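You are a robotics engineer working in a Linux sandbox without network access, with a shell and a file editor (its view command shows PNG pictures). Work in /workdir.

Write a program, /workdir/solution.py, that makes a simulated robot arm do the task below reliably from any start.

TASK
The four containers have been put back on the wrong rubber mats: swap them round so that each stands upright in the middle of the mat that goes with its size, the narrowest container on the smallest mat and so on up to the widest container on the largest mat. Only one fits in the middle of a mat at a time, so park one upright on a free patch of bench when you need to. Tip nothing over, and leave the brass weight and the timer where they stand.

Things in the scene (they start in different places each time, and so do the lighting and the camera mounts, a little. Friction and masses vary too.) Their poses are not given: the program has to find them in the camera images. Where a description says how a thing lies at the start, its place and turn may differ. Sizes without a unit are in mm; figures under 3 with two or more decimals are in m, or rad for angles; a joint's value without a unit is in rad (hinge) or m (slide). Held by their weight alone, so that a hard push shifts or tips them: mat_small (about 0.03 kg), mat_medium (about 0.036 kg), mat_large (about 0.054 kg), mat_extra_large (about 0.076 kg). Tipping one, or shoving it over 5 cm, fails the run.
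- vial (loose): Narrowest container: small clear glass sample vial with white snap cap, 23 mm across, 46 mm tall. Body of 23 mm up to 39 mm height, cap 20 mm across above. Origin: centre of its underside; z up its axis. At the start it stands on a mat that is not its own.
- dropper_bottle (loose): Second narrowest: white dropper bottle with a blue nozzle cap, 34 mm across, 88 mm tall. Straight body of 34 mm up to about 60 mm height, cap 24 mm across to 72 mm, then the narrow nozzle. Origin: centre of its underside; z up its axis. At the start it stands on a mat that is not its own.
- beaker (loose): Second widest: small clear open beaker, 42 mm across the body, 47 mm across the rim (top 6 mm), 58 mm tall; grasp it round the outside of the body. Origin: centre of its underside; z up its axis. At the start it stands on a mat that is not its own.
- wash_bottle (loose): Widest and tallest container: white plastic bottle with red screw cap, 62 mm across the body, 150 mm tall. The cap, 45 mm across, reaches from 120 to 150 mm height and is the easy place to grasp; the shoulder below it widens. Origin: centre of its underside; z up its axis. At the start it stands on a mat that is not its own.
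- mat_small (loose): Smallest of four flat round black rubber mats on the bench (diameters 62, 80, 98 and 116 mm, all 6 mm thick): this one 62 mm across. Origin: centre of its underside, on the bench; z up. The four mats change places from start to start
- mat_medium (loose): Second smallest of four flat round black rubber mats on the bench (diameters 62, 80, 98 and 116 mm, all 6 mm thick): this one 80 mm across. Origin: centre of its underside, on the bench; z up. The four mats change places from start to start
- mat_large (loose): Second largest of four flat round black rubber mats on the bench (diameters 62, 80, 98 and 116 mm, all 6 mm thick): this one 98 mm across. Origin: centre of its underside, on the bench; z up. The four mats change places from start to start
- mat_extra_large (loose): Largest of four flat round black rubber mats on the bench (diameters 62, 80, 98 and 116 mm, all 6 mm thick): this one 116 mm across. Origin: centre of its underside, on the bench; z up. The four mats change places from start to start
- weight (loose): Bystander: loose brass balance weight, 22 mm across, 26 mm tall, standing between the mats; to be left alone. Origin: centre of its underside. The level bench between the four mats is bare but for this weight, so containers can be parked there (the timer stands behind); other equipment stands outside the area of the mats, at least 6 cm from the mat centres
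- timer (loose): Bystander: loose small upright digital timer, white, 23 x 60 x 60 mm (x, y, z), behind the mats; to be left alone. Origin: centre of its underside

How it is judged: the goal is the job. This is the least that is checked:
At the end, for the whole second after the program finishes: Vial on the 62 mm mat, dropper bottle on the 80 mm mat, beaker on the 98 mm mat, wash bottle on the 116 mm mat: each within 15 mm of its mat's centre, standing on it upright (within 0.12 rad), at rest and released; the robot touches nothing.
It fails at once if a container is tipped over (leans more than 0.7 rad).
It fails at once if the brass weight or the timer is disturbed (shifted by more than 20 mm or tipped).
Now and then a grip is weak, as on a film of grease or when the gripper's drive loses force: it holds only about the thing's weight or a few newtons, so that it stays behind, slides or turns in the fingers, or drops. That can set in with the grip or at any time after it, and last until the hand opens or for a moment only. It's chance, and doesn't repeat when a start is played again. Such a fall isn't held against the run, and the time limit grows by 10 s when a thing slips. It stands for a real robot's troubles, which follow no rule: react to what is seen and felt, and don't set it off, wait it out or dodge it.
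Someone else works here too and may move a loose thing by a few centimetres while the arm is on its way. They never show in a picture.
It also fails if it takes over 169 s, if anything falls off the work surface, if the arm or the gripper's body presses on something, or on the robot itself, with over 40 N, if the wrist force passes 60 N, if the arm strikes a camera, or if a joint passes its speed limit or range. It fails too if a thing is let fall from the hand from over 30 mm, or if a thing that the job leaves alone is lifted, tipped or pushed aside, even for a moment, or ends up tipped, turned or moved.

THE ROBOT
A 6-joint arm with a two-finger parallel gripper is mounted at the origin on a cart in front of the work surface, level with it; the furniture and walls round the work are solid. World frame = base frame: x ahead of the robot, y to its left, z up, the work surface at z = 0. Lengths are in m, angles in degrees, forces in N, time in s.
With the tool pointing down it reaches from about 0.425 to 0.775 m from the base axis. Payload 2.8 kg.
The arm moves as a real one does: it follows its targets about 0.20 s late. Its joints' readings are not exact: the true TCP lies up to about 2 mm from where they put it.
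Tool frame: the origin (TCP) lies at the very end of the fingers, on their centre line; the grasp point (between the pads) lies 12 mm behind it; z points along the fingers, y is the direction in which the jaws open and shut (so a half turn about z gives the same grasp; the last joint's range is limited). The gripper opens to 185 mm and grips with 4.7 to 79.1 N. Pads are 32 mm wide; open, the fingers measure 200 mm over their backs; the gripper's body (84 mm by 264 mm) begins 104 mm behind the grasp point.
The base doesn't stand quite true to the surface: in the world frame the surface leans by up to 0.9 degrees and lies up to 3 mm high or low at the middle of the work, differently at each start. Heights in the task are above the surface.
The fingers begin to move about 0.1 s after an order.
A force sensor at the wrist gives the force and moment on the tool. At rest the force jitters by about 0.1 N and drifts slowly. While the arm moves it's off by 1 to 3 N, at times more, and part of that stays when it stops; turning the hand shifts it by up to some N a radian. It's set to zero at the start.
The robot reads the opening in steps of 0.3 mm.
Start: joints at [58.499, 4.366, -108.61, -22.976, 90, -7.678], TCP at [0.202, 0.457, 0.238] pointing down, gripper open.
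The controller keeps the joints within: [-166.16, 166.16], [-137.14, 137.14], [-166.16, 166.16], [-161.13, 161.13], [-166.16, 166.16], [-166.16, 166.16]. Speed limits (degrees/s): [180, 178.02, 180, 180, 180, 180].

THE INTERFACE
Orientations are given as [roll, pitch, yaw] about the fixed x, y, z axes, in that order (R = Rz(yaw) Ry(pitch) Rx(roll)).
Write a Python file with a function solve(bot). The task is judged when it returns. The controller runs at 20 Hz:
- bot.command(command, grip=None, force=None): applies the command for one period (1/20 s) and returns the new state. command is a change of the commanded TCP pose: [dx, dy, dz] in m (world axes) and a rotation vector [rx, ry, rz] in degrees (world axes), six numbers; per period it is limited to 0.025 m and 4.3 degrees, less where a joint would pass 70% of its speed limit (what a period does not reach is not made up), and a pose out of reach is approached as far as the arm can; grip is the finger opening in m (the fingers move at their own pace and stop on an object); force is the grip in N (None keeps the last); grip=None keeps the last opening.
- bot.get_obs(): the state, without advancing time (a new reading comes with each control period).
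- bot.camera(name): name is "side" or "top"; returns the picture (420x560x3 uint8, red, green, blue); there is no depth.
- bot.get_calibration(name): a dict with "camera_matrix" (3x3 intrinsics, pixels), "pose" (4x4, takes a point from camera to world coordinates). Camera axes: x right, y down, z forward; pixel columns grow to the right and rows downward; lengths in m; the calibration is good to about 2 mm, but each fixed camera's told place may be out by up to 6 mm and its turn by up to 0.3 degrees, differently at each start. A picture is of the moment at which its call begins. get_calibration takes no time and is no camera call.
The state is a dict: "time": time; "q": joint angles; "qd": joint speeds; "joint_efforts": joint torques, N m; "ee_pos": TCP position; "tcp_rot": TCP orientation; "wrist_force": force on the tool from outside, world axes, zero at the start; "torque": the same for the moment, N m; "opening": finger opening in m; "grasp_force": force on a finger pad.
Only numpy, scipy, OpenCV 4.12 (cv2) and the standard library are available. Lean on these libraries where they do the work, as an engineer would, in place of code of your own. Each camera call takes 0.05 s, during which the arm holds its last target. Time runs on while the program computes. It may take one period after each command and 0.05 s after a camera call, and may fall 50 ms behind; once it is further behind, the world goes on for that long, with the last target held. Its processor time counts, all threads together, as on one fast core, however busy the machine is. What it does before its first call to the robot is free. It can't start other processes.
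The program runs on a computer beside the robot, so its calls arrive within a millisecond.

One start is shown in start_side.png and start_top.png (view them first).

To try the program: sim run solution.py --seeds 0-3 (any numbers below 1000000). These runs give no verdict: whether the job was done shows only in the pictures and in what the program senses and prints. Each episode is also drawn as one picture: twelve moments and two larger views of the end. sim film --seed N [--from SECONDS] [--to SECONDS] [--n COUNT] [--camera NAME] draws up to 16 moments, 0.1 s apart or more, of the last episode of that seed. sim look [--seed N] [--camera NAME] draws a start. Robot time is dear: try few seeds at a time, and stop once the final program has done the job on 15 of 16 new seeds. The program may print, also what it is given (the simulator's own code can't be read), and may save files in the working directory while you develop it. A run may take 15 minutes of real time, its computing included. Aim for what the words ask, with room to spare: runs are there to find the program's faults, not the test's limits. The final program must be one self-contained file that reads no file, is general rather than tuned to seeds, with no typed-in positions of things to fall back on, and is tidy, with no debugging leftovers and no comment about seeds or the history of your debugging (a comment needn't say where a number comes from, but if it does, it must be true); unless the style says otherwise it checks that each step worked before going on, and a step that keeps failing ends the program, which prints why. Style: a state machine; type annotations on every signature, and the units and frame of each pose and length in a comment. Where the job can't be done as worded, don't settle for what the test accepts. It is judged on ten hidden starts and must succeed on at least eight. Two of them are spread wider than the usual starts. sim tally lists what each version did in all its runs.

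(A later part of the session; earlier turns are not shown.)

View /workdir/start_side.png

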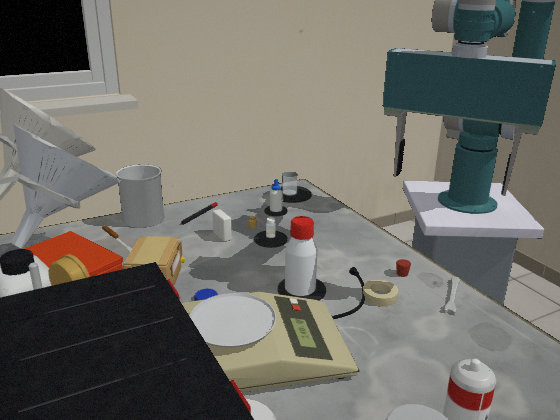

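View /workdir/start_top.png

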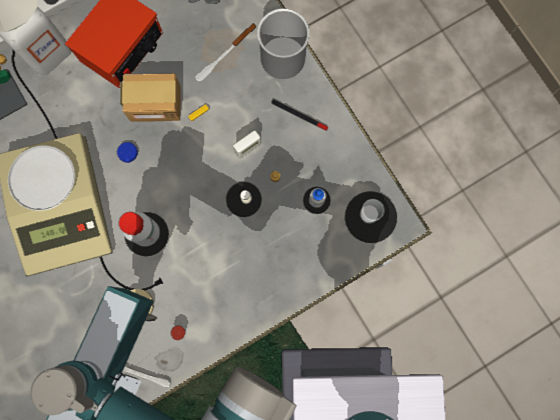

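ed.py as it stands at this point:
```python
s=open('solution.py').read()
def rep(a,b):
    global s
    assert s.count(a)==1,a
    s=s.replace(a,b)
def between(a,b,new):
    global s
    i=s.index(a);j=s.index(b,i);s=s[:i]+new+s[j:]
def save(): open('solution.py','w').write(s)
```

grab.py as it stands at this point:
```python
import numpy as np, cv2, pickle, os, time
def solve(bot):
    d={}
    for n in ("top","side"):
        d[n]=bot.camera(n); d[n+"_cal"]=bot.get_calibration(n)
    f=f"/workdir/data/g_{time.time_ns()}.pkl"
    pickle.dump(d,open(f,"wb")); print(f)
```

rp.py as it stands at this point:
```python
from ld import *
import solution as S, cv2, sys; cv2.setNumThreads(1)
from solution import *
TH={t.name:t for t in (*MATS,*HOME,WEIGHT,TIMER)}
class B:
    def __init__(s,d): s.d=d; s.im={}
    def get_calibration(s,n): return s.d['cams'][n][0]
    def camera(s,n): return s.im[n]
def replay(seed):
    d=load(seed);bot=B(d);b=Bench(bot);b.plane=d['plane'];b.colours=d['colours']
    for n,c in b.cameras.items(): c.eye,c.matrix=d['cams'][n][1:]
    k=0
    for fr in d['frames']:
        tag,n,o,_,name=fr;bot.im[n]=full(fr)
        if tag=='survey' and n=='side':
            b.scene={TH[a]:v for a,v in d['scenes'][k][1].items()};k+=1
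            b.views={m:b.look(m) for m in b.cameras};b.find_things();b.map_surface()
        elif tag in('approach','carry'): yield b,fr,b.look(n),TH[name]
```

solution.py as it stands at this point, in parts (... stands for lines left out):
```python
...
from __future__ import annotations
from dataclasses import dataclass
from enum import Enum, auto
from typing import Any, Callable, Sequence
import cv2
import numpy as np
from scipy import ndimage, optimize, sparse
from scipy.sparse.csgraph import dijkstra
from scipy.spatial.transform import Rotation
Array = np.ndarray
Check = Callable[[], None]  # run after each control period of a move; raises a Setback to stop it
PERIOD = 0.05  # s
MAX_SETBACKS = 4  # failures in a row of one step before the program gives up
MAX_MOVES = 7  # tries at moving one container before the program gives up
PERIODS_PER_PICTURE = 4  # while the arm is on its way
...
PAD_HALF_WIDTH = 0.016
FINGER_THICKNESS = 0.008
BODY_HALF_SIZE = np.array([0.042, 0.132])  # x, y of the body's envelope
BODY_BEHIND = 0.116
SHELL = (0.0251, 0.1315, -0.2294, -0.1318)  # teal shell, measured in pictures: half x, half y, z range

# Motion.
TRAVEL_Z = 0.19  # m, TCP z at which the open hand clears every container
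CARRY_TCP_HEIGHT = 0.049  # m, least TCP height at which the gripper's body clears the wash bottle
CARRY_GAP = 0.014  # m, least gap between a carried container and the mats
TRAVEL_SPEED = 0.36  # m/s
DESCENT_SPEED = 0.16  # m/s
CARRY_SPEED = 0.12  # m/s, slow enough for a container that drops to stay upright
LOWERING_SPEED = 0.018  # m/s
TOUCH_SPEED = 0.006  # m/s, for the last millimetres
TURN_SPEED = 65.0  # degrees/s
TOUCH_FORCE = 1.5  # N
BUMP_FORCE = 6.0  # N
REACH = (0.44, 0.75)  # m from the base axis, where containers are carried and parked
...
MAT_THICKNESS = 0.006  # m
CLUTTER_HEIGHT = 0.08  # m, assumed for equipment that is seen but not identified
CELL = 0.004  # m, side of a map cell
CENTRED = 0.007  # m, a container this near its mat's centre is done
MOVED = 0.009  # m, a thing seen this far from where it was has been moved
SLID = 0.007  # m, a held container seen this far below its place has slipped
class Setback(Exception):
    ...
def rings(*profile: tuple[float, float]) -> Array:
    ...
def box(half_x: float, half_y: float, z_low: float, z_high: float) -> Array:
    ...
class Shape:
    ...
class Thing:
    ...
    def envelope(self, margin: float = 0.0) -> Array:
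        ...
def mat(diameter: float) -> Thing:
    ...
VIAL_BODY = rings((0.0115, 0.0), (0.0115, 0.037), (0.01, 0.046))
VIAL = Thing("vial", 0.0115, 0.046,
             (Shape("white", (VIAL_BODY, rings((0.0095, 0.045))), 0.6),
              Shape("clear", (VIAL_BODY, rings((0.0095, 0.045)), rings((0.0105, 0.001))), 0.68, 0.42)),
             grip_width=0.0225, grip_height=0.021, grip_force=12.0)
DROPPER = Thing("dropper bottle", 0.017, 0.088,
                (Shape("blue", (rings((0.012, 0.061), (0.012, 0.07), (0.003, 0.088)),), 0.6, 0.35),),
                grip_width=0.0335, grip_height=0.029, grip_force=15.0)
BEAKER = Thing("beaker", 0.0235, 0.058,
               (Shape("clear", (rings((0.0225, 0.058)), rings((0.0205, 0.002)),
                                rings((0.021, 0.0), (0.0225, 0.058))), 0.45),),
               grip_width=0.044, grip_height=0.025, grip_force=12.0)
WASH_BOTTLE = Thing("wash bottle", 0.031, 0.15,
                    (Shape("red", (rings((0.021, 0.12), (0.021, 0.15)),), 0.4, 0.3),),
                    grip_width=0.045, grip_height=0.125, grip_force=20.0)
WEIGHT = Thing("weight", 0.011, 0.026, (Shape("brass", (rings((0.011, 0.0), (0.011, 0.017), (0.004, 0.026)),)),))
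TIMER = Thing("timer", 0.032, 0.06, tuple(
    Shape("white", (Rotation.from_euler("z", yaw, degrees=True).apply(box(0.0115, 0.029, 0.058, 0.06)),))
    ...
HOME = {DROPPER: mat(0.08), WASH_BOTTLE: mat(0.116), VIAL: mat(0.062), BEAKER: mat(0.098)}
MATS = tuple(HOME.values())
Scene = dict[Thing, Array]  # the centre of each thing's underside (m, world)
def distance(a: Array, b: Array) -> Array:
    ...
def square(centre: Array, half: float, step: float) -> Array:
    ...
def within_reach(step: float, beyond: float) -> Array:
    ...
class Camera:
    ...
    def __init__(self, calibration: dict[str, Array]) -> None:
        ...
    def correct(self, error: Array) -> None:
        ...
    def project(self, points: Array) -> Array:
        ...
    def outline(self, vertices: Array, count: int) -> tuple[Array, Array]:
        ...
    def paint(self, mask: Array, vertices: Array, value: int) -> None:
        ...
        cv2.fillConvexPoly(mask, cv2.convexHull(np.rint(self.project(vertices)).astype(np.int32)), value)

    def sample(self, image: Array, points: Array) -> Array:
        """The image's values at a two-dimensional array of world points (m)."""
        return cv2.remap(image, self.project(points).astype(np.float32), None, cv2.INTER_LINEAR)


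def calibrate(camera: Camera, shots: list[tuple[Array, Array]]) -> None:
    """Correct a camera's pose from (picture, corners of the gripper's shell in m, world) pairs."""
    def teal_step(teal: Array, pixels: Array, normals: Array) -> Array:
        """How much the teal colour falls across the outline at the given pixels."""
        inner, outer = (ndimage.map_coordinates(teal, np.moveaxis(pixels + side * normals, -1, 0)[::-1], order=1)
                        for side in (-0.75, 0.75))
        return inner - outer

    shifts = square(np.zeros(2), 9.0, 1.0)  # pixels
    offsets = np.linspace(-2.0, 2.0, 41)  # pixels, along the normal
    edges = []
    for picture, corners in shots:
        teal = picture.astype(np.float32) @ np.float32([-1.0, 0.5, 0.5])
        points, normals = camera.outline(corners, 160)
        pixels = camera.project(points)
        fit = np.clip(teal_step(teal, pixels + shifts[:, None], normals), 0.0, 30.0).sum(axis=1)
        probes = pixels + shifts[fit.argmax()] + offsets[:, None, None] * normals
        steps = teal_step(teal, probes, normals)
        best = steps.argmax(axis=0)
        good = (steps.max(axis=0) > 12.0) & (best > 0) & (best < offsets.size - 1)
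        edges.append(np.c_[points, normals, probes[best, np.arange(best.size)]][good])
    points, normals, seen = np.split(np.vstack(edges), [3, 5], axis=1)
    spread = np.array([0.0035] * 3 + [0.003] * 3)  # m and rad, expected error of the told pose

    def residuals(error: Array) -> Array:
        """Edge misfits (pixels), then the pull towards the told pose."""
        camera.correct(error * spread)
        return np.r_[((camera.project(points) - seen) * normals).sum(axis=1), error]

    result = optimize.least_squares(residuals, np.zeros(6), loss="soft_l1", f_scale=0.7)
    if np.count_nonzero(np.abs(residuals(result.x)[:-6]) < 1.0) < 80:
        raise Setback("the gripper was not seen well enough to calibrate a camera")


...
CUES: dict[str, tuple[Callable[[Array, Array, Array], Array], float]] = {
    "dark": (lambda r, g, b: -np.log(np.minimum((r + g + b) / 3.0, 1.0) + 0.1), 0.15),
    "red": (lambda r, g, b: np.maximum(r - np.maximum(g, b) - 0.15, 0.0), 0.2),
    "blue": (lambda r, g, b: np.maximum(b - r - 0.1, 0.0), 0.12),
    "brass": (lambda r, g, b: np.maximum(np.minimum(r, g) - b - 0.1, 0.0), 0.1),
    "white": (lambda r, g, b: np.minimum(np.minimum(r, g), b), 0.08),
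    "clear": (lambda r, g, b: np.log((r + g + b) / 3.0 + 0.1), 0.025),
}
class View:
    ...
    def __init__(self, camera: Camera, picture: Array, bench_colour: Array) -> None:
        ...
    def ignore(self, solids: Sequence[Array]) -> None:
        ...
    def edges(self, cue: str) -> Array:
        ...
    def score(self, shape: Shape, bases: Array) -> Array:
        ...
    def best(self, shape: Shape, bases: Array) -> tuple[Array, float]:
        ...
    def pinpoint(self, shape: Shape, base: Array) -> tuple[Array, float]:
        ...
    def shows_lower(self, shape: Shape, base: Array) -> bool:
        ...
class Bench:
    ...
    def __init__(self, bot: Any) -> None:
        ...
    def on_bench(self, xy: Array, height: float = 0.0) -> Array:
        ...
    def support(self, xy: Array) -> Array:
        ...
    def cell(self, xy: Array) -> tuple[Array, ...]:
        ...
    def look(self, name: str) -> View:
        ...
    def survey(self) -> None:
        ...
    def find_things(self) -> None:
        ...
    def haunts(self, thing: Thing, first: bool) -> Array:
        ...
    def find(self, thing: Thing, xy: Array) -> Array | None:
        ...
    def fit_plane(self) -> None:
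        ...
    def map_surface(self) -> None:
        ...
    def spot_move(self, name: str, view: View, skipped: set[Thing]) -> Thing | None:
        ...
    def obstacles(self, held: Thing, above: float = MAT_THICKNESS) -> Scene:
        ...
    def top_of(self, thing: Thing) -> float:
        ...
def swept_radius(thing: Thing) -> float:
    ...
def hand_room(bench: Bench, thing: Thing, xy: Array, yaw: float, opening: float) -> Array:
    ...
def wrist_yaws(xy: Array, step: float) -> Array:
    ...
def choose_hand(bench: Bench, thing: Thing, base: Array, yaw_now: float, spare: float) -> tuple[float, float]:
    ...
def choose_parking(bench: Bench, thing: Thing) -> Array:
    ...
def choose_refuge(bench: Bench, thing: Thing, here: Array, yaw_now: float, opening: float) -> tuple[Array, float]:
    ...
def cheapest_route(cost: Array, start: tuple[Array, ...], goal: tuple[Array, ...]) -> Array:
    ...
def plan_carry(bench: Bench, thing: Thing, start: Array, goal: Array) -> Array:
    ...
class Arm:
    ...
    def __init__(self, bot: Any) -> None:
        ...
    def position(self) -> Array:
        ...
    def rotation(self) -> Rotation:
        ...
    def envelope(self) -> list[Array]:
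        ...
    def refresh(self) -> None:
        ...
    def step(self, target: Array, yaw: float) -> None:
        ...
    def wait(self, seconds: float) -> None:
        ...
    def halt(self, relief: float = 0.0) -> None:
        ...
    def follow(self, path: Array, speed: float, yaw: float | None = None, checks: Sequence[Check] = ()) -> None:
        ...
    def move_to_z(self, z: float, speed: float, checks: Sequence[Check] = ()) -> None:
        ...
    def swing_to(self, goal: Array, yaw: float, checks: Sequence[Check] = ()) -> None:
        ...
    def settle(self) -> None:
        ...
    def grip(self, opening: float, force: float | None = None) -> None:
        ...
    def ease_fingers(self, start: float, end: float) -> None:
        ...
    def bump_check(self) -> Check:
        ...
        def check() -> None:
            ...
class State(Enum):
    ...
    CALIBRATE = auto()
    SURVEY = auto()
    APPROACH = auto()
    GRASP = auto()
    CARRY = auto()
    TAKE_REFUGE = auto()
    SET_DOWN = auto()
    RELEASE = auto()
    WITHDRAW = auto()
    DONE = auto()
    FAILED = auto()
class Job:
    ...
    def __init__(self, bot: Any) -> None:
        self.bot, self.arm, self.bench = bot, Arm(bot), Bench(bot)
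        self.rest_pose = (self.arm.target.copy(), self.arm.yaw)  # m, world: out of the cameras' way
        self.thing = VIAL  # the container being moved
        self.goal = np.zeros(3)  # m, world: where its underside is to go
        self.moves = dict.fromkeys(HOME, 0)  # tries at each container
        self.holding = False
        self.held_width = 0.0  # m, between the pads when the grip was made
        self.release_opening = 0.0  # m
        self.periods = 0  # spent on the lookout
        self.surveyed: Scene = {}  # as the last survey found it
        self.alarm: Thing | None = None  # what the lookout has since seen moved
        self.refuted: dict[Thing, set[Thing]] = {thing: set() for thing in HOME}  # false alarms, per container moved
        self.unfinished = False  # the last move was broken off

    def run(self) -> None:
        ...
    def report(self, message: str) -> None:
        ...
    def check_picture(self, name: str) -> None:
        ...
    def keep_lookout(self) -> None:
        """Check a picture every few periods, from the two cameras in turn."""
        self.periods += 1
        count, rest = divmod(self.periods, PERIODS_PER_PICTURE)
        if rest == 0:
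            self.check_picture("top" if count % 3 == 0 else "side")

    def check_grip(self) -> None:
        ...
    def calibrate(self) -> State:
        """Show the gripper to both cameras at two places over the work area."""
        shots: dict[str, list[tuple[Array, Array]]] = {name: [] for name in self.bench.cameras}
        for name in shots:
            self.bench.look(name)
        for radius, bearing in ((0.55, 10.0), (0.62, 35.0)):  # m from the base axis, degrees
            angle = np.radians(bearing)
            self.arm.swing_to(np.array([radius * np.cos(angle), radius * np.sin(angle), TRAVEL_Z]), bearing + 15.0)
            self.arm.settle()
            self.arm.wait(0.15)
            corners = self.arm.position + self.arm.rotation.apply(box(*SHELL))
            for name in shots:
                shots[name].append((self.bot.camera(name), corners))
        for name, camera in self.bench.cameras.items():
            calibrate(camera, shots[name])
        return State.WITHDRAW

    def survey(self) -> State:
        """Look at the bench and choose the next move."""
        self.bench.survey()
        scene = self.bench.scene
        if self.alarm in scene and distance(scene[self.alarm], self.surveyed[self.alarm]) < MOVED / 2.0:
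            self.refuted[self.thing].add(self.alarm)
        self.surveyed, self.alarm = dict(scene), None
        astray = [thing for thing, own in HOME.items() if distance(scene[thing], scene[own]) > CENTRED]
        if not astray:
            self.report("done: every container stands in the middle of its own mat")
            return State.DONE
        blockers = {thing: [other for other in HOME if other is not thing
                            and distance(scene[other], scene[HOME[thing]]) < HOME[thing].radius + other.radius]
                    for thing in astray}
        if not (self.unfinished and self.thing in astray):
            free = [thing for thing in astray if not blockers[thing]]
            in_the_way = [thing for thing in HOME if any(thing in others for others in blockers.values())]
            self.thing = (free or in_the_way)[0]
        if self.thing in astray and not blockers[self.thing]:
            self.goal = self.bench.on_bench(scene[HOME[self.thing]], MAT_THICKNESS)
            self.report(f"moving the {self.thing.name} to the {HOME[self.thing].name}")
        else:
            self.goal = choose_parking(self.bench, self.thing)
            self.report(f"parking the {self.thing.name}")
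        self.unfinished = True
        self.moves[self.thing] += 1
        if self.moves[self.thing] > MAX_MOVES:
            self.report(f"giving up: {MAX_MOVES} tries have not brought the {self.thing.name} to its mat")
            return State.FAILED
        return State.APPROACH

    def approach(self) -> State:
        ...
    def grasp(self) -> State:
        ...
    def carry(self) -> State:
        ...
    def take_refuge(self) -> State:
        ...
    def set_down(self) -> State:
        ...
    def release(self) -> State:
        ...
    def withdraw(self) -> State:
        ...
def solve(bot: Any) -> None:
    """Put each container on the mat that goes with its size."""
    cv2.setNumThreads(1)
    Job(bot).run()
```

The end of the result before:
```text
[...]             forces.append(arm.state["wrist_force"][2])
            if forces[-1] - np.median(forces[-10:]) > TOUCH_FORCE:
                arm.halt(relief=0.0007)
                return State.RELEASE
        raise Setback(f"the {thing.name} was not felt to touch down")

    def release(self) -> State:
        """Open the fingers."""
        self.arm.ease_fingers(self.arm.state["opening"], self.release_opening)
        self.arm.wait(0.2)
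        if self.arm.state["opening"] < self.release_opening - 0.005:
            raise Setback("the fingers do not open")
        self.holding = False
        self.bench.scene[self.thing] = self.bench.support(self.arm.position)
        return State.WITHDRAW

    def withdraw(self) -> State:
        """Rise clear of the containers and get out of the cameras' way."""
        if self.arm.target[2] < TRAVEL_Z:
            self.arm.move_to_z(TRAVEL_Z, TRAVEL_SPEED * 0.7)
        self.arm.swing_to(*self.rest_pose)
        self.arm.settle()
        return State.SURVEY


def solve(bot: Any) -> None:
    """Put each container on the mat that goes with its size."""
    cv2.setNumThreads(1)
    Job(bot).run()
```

```bash
cd /workdir; python3 - <<'E'
from ed import *
rep("def calibrate(camera","def calibrate_camera(camera")
rep("            calibrate(camera, shots","            calibrate_camera(camera, shots")
rep("# m/s, slow enough for a container that drops to stay upright","# m/s, slow, so that a container that drops is unlikely to topple")
rep("every few periods, from the two cameras in turn.","every few periods, mostly from the side, as the arm hides much from above.")
rep("    cv2.setNumThreads(1)\n","    cv2.setNumThreads(1)  # the processor time of all threads counts\n")
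rep('''        astray = [thing for thing, own in HOME.items() if distance(scene[thing], scene[own]) > CENTRED]
''','''        offsets = {thing: distance(scene[thing], scene[own]) for thing, own in HOME.items()}  # m
        astray = [thing for thing in HOME if offsets[thing] > CENTRED]
''')
rep('''self.report("done: every container stands in the middle of its own mat")''','''self.report(f"done: all stand on their own mats, at most {max(offsets.values()) * 1000:.1f} mm off centre")''')
rep("self.rest_pose = (self.arm.target.copy(), self.arm.yaw)  # m, world: out of the cameras' way","self.rest_pose = (self.arm.target.copy(), self.arm.yaw)  # TCP (m, world) and yaw, out of the cameras' way")
save()
E
sed -n 298,470p solution.py; awk 'length>120' solution.py; sim run solution.py --seeds 100-103 | tee -a final.log
```

```text
    def pinpoint(self, shape: Shape, base: Array) -> tuple[Array, float]:
        """Refine, at the same z, a position (m, world) that is right to within a few millimetres."""
        xy = square(base, 0.004, 0.0005)
        return self.best(shape, np.c_[xy, np.full(len(xy), base[2])])

    def shows_lower(self, shape: Shape, base: Array) -> bool:
        """Whether a shape shows clearly better some way below its expected position (m, world)."""
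        offsets = np.array([(x, 0.0, -drop) for x in np.arange(-0.004, 0.0041, 0.001)
                            for drop in np.arange(-0.003, 0.03, 0.001)])  # m, world axes
        scores, low = self.score(shape, base + offsets), offsets[:, 2] < -SLID
        return bool(scores[low].max() > max(0.45, scores[~low].max() + 0.15))


# --------------------------------------------------------------------------- the bench

class Bench:
    """Everything known about the bench: its plane, the things on it and its bare patches."""

    def __init__(self, bot: Any) -> None:
        self.bot = bot
        self.cameras = {name: Camera(bot.get_calibration(name)) for name in ("top", "side")}
        self.colours: dict[str, Array] = {}
        self.views: dict[str, View] = {}  # of the last survey
        self.plane = np.zeros(3)  # bench z = plane . (x, y, 1) (m, world)
        self.scene: Scene = {}
        self.shapes: dict[Thing, Shape] = {}  # how each thing last showed from above
        corners = within_reach(CELL, 0.1)
        axes = (np.arange(low, high, CELL) for low, high in zip(corners.min(axis=0), corners.max(axis=0)))
        self.cells = np.stack(np.meshgrid(*axes, indexing="ij"), -1)  # m, world xy of each map cell
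        self.to_edge = self.to_clutter = self.to_marks = np.zeros(self.cells.shape[:2])  # m, per cell

    def on_bench(self, xy: Array, height: float = 0.0) -> Array:
        """World points (m) at a height above the bench."""
        z = xy[..., :2] @ self.plane[:2] + self.plane[2] + height
        return np.concatenate([xy[..., :2], z[..., None]], axis=-1)

    def support(self, xy: Array) -> Array:
        """The world point (m) at which a container's underside would rest."""
        on_mat = any(distance(xy, self.scene[m]) < m.radius for m in MATS if m in self.scene)
        return self.on_bench(xy, MAT_THICKNESS if on_mat else 0.0)

    def cell(self, xy: Array) -> tuple[Array, ...]:
        """Map indices of world points (m)."""
        index = np.rint((xy[..., :2] - self.cells[0, 0]) / CELL).astype(int)
        return tuple(np.moveaxis(np.clip(index, 0, np.array(self.cells.shape[:2]) - 1), -1, 0))

    def look(self, name: str) -> View:
        """Take a picture; a camera's first one also gives the bench's colour."""
        camera, picture = self.cameras[name], self.bot.camera(name)
        if name not in self.colours:
            self.colours[name] = np.median(camera.sample(picture, self.on_bench(within_reach(0.01, 0.0))[None])[0], axis=0)
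        return View(camera, picture, self.colours[name])

    def survey(self) -> None:
        """Find everything afresh. The arm must be out of the top camera's way."""
        self.views = {name: self.look(name) for name in self.cameras}
        first = not self.scene
        self.find_things()
        if first:
            self.fit_plane()
            self.find_things()
        self.map_surface()

    def find_things(self) -> None:
        """Locate the mats, then the things that stand; each is sought near its last place first."""
        before, self.scene = self.scene, {}
        for thing in (*MATS, WEIGHT, WASH_BOTTLE, DROPPER, TIMER, VIAL, BEAKER):
            base = self.find(thing, square(before[thing], 0.05, 0.002)) if thing in before else None
            if base is None:
                base = self.find(thing, self.haunts(thing, first=not before))
            if base is None and thing in (WEIGHT, TIMER):
                base = before.get(thing)  # out of sight for now, but still to be kept clear of
            if base is not None:
                self.scene[thing] = base
        unseen = [m for m in MATS if m not in self.scene]
        if len(unseen) == 1 and WASH_BOTTLE in self.scene:
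            bottle = self.scene[WASH_BOTTLE]
            if all(distance(bottle, self.scene[m]) > m.radius for m in MATS if m in self.scene):
                self.scene[unseen[0]] = self.on_bench(bottle)  # hidden under the bottle
        missing = [thing.name for thing in (*MATS, *HOME) if thing not in self.scene]
        if missing:
            self.scene = before
            raise Setback(f"not seen standing on the bench: {', '.join(missing)}")

    def haunts(self, thing: Thing, first: bool) -> Array:
        """World xy points (m) at which a thing may stand; at the first look containers are on mats."""
        xy = within_reach(0.003, 0.1 if thing is TIMER else 0.07)
        mats = [m for m in MATS if m in self.scene]
        if thing in MATS or len(mats) < len(MATS):
            return xy
        margin = 0.01 if first and thing in HOME else 0.25
        return xy[np.min([distance(xy, self.scene[m]) - m.radius for m in mats], axis=0) < margin]

    def find(self, thing: Thing, xy: Array) -> Array | None:
        """Where (m, world) the top picture shows the thing among the given points, if anywhere."""
        for other, base in self.scene.items():
            if (other in MATS) == (thing in MATS):
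                xy = xy[distance(xy, base) > 0.8 * (other.radius + thing.radius)]
        if not len(xy):
            return None
        view, bases, matches = self.views["top"], self.on_bench(xy, MAT_THICKNESS if thing in HOME else 0.0), []
        for shape in thing.shapes:
            base, _ = view.best(shape, bases)
            matches.append((*view.pinpoint(shape, self.support(base) if thing in HOME else base), shape))
        base, score, self.shapes[thing] = max(matches, key=lambda match: match[1])
        return base if score >= self.shapes[thing].min_score else None

    def fit_plane(self) -> None:
        """Find the bench's height and lean by sliding things along the top camera's lines of sight
        until the side camera agrees."""
        rises = np.linspace(-0.012, 0.012, 49)  # m
        centre = np.mean([self.scene[m][:2] for m in MATS], axis=0)
        rows, heights = [], []
        for thing in (*MATS, DROPPER, WASH_BOTTLE, WEIGHT):
            if thing in self.scene:
                base = self.scene[thing]
                sight = self.cameras["top"].eye - base
                seen, score = self.views["side"].best(thing.shapes[-1], base + rises[:, None] * sight / sight[2])
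                if score > 0.5:
                    rows.append(np.r_[base[:2] - centre, 1.0])
                    heights.append(seen[2] - base[2])
        if not rows:
            return
        spread, noise = np.array([0.009, 0.009, 0.003]), 0.0012  # two slopes and m; m
        fit = spread * optimize.least_squares(
            lambda p: np.r_[(np.array(rows) @ (p * spread) - heights) / noise, p], np.zeros(3), loss="soft_l1").x
        self.plane = np.r_[fit[:2], fit[2] - fit[:2] @ centre]

    def map_surface(self) -> None:
        """Map each cell's distance to the bench's edge, to unidentified clutter and to any mark."""
        view = self.views["top"]
        grey = view.colours.mean(axis=2)
        smooth = ndimage.gaussian_gradient_magnitude(np.log(grey + 0.1), 1.0) < 0.035
        smooth = cv2.erode(smooth.astype(np.uint8), np.ones((3, 3), np.uint8))
        labels = cv2.connectedComponents(smooth, connectivity=4)[1]
        round_mats = np.vstack([self.scene[m] + rings((m.radius + 0.02, 0.0)) for m in MATS])
        columns, rows = np.rint(view.camera.project(round_mats)).astype(int).T
        votes = np.bincount(labels[np.clip(rows, 0, grey.shape[0] - 1), np.clip(columns, 0, grey.shape[1] - 1)],
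                            minlength=2)
        bare = (labels == 1 + votes[1:].argmax()).astype(np.uint8)
        surface = cv2.fillConvexPoly(np.zeros_like(bare), cv2.convexHull(cv2.findNonZero(bare)), 1)
        clutter = ((np.ptp(view.colours, axis=2) > 0.22 * grey + 0.03) | (grey < 0.33)).astype(np.uint8)
        for thing, base in self.scene.items():
            view.camera.paint(clutter, base + thing.envelope(0.008), 0)
        clutter = cv2.morphologyEx(clutter, cv2.MORPH_OPEN, np.ones((2, 2), np.uint8))
        self.to_edge, self.to_clutter, self.to_marks = (
            CELL * ndimage.distance_transform_edt(view.camera.sample(mask, self.on_bench(self.cells)))
            for mask in (surface, 1 - clutter, bare))

    def spot_move(self, name: str, view: View, skipped: set[Thing]) -> Thing | None:
        """A thing that the named camera's new picture shows away from its place, which is then updated.

        A thing that is merely hidden does not count: it must show somewhere else, where the
        last survey's picture has nothing like it.
        """
        survey = self.views[name]
        for thing, base in self.scene.items():
            if thing in skipped or (thing is TIMER and name == "side"):  # its shape is its top face only
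                continue
            shape = thing.shapes[-1] if name == "side" and thing in HOME else self.shapes[thing]
            height = self.top_of(thing) - thing.height
            in_place = self.on_bench(square(base, 0.006, 0.0015), height)
            then, now = (picture.best(shape, in_place)[1] for picture in (survey, view))
            if now > max(0.7 * then, 0.3):
                continue
            seen, _ = view.best(shape, self.on_bench(square(base, 0.06, 0.003), height))
            seen, score = view.pinpoint(shape, seen)
            needed = max(shape.alarm_score + (0.15 if then < 0.35 else 0.0), 0.58 * then, now + 0.2)
            if (MOVED < distance(seen, base) < 0.06 and score > needed
                    and score > survey.pinpoint(shape, seen)[1] + 0.2):
                self.scene[thing] = seen
                return thing
        return None
            self.colours[name] = np.median(camera.sample(picture, self.on_bench(within_reach(0.01, 0.0))[None])[0], axis=0)
            room = np.minimum(room, distance(cells, base) - other.radius - (hand_radius if meets_hand else thing.radius))
        *hand, wrist = (self.position + self.rotation.apply(part) for part in (finger - aside, finger + aside, body, wrist))
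seed 100: ran (118.58 s, 0.68 s of it while the program computed)
  peaks (forces smoothed over 0.04 s; joint_speed as a share of its limit): {'wrist_N': 12.74, 'joint_speed': 0.36}
  printed:
       6.3 s  parking the dropper bottle
      20.3 s  moving the wash bottle to the 116 mm mat
      37.9 s  moving the dropper bottle to the 80 mm mat
      53.0 s  parking the vial
      68.5 s  moving the beaker to the 98 mm mat
      87.3 s  moving the vial to the 62 mm mat
      95.2 s  CARRY: the grip on the vial is weak
     101.0 s  moving the vial to the 62 mm mat
     117.3 s  done: all stand on their own mats, at most 3.3 mm off centre
seed 101: ran (82.93 s, 0.68 s of it while the program computed)
  peaks (forces smoothed over 0.04 s; joint_speed as a share of its limit): {'wrist_N': 11.07, 'joint_speed': 0.36}
  printed:
       6.3 s  parking the dropper bottle
      22.2 s  moving the wash bottle to the 116 mm mat
      36.5 s  moving the beaker to the 98 mm mat
      51.1 s  moving the vial to the 62 mm mat
      65.1 s  moving the dropper bottle to the 80 mm mat
      81.6 s  done: all stand on their own mats, at most 0.7 mm off centre
seed 102: ran (81.34 s, 0.64 s of it while the program computed)
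  peaks (forces smoothed over 0.04 s; joint_speed as a share of its limit): {'wrist_N': 8.81, 'joint_speed': 0.32}
  printed:
       6.3 s  parking the dropper bottle
      21.3 s  moving the vial to the 62 mm mat
      36.3 s  moving the beaker to the 98 mm mat
      53.4 s  moving the wash bottle to the 116 mm mat
      65.8 s  moving the dropper bottle to the 80 mm mat
      80.0 s  done: all stand on their own mats, at most 1.7 mm off centre
seed 103: ran (97.22 s, 0.62 s of it while the program computed)
  peaks (forces smoothed over 0.04 s; joint_speed as a share of its limit): {'wrist_N': 15.7, 'joint_speed': 0.36}
  printed:
       6.2 s  parking the dropper bottle
      21.8 s  moving the wash bottle to the 116 mm mat
      34.6 s  moving the beaker to the 98 mm mat
      43.4 s  CARRY: the grip on the beaker is weak
      49.1 s  moving the beaker to the 98 mm mat
      66.9 s  moving the vial to the 62 mm mat
      82.0 s  moving the dropper bottle to the 80 mm mat
      95.9 s  done: all stand on their own mats, at most 1.5 mm off centre
seed 100 drawn, picture: /workdir/pics/film_47_100.png
seed 101 drawn, picture: /workdir/pics/film_47_101.png
seed 102 drawn, picture: /workdir/pics/film_47_102.png
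seed 103 drawn, picture: /workdir/pics/film_47_103.png
4 run
```

```bash
cd /workdir; sim run solution.py --seeds 104-109 | tee -a final.log
```

View /workdir/pics/film_47_100.png

```text
seed 104: ran (112.49 s, 0.64 s of it while the program computed)
  peaks (forces smoothed over 0.04 s; joint_speed as a share of its limit): {'wrist_N': 9.78, 'joint_speed': 0.43}
  printed:
       6.3 s  parking the dropper bottle
      22.3 s  moving the wash bottle to the 116 mm mat
      37.8 s  moving the dropper bottle to the 80 mm mat
      43.2 s  GRASP: the grip on the dropper bottle is weak
      47.5 s  moving the dropper bottle to the 80 mm mat
      61.0 s  parking the vial
      75.9 s  moving the beaker to the 98 mm mat
      95.2 s  moving the vial to the 62 mm mat
     111.2 s  done: all stand on their own mats, at most 1.7 mm off centre
seed 105: ran (84.83 s, 0.78 s of it while the program computed)
  peaks (forces smoothed over 0.04 s; joint_speed as a share of its limit): {'wrist_N': 17.71, 'joint_speed': 0.41}
  printed:
       6.3 s  parking the dropper bottle
      21.6 s  moving the wash bottle to the 116 mm mat
      36.5 s  moving the beaker to the 98 mm mat
      51.6 s  moving the vial to the 62 mm mat
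      69.4 s  moving the dropper bottle to the 80 mm mat
      83.5 s  done: all stand on their own mats, at most 1.2 mm off centre
seed 106: ran (95.53 s, 0.68 s of it while the program computed)
  peaks (forces smoothed over 0.04 s; joint_speed as a share of its limit): {'wrist_N': 16.09, 'joint_speed': 0.34}
  printed:
       6.3 s  parking the dropper bottle
      12.2 s  CARRY: no way to carry the dropper bottle
      12.8 s  TAKE_REFUGE: the hand met something on its way
      17.3 s  parking the dropper bottle
      34.3 s  moving the vial to the 62 mm mat
      49.5 s  moving the beaker to the 98 mm mat
      64.5 s  moving the wash bottle to the 116 mm mat
      80.0 s  moving the dropper bottle to the 80 mm mat
      94.2 s  done: all stand on their own mats, at most 1.1 mm off centre
seed 107: ran (105.25 s, 0.7 s of it while the program computed)
  peaks (forces smoothed over 0.04 s; joint_speed as a share of its limit): {'wrist_N': 17.42, 'joint_speed': 0.36}
  printed:
       6.2 s  parking the dropper bottle
      22.0 s  moving the vial to the 62 mm mat
      38.0 s  moving the beaker to the 98 mm mat
      43.2 s  GRASP: the grip on the beaker is weak
      47.9 s  moving the beaker to the 98 mm mat
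      53.0 s  GRASP: the grip on the beaker is weak
      57.6 s  moving the beaker to the 98 mm mat
      73.5 s  moving the wash bottle to the 116 mm mat
      88.8 s  moving the dropper bottle to the 80 mm mat
     104.0 s  done: all stand on their own mats, at most 1.7 mm off centre
seed 108: ran (83.08 s, 0.48 s of it while the program computed)
  peaks (forces smoothed over 0.04 s; joint_speed as a share of its limit): {'wrist_N': 14.04, 'joint_speed': 0.38}
  printed:
       6.2 s  parking the dropper bottle
      21.9 s  moving the vial to the 62 mm mat
      38.1 s  moving the beaker to the 98 mm mat
      53.0 s  moving the wash bottle to the 116 mm mat
      67.0 s  moving the dropper bottle to the 80 mm mat
      81.8 s  done: all stand on their own mats, at most 4.6 mm off centre
seed 109: ran (98.27 s, 0.62 s of it while the program computed)
  peaks (forces smoothed over 0.04 s; joint_speed as a share of its limit): {'wrist_N': 16.94, 'joint_speed': 0.4}
  printed:
       6.2 s  parking the dropper bottle
      19.8 s  moving the wash bottle to the 116 mm mat
      24.2 s  GRASP: the grip on the wash bottle is weak
      28.4 s  moving the wash bottle to the 116 mm mat
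      41.0 s  moving the beaker to the 98 mm mat
      56.0 s  moving the vial to the 62 mm mat
      61.9 s  GRASP: the grip on the vial is weak
      67.2 s  moving the vial to the 62 mm mat
      82.1 s  moving the dropper bottle to the 80 mm mat
      97.0 s  done: all stand on their own mats, at most 2.8 mm off centre
seed 104 drawn, picture: /workdir/pics/film_53_104.png
seed 105 drawn, picture: /workdir/pics/film_53_105.png
seed 106 drawn, picture: /workdir/pics/film_53_106.png
seed 107 drawn, picture: /workdir/pics/film_53_107.png
seed 108 drawn, picture: /workdir/pics/film_53_108.png
seed 109 drawn, picture: /workdir/pics/film_53_109.png
6 run
```

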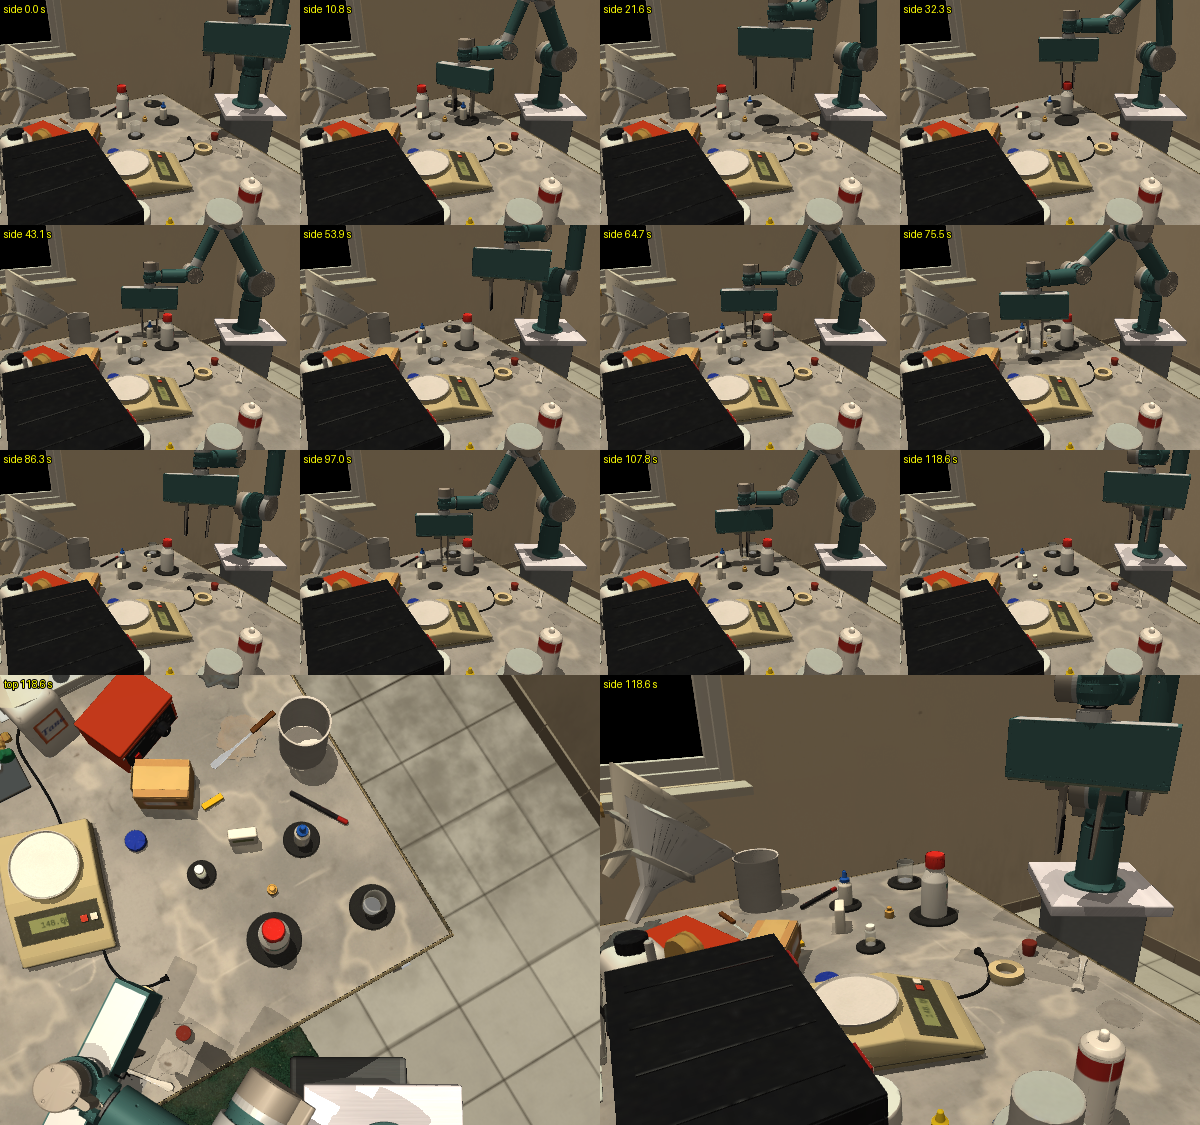

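```bash
cd /workdir; sim run grab.py --seeds 106 > g.log; mv data/g_*.pkl data/s106.pkl; cat > t13.py <<'E'
from rp import *
d=pickle.load(open('data/s106.pkl','rb'));bot=B({'cams':{n:[d[n+'_cal']] for n in('top','side')}});bot.im=d;b=Bench(bot);b.survey()
for k,v in b.scene.items(): print(k.name,v.round(3),b.to_edge[b.cell(v)].round(3))
cam=b.cameras['top'];im=cam.sample(d['top'],b.on_bench(b.cells))[...,::-1].copy();raw=im.copy()
im[b.to_edge==0]//=3; im[b.to_clutter==0]=(255,0,255); im[...,1][b.to_marks>0]+=25
cv2.imwrite('m.png',cv2.resize(np.hstack([raw[::-1,::-1],im[::-1,::-1]]),None,fx=3,fy=3))
E
python3 t13.py; sim film --seed 106 --from 11.5 --to 15 --n 8
```

View /workdir/m.png

View /workdir/pics/film_53_106.png

```text
80 mm mat [ 0.616  0.283 -0.001] 0.0
116 mm mat [ 0.466 -0.015 -0.002] 0.004
62 mm mat [ 0.607  0.131 -0.001] 0.0
98 mm mat [ 0.449  0.139 -0.002] 0.1
weight [ 0.512  0.224 -0.001] 0.048
wash bottle [0.615 0.281 0.005] 0.0
dropper bottle [0.607 0.13  0.005] 0.0
timer [ 0.691  0.215 -0.001] 0.0
vial [0.455 0.158 0.005] 0.098
beaker [0.457 0.003 0.004] 0.02
picture: /workdir/pics/part_0_106.png
```

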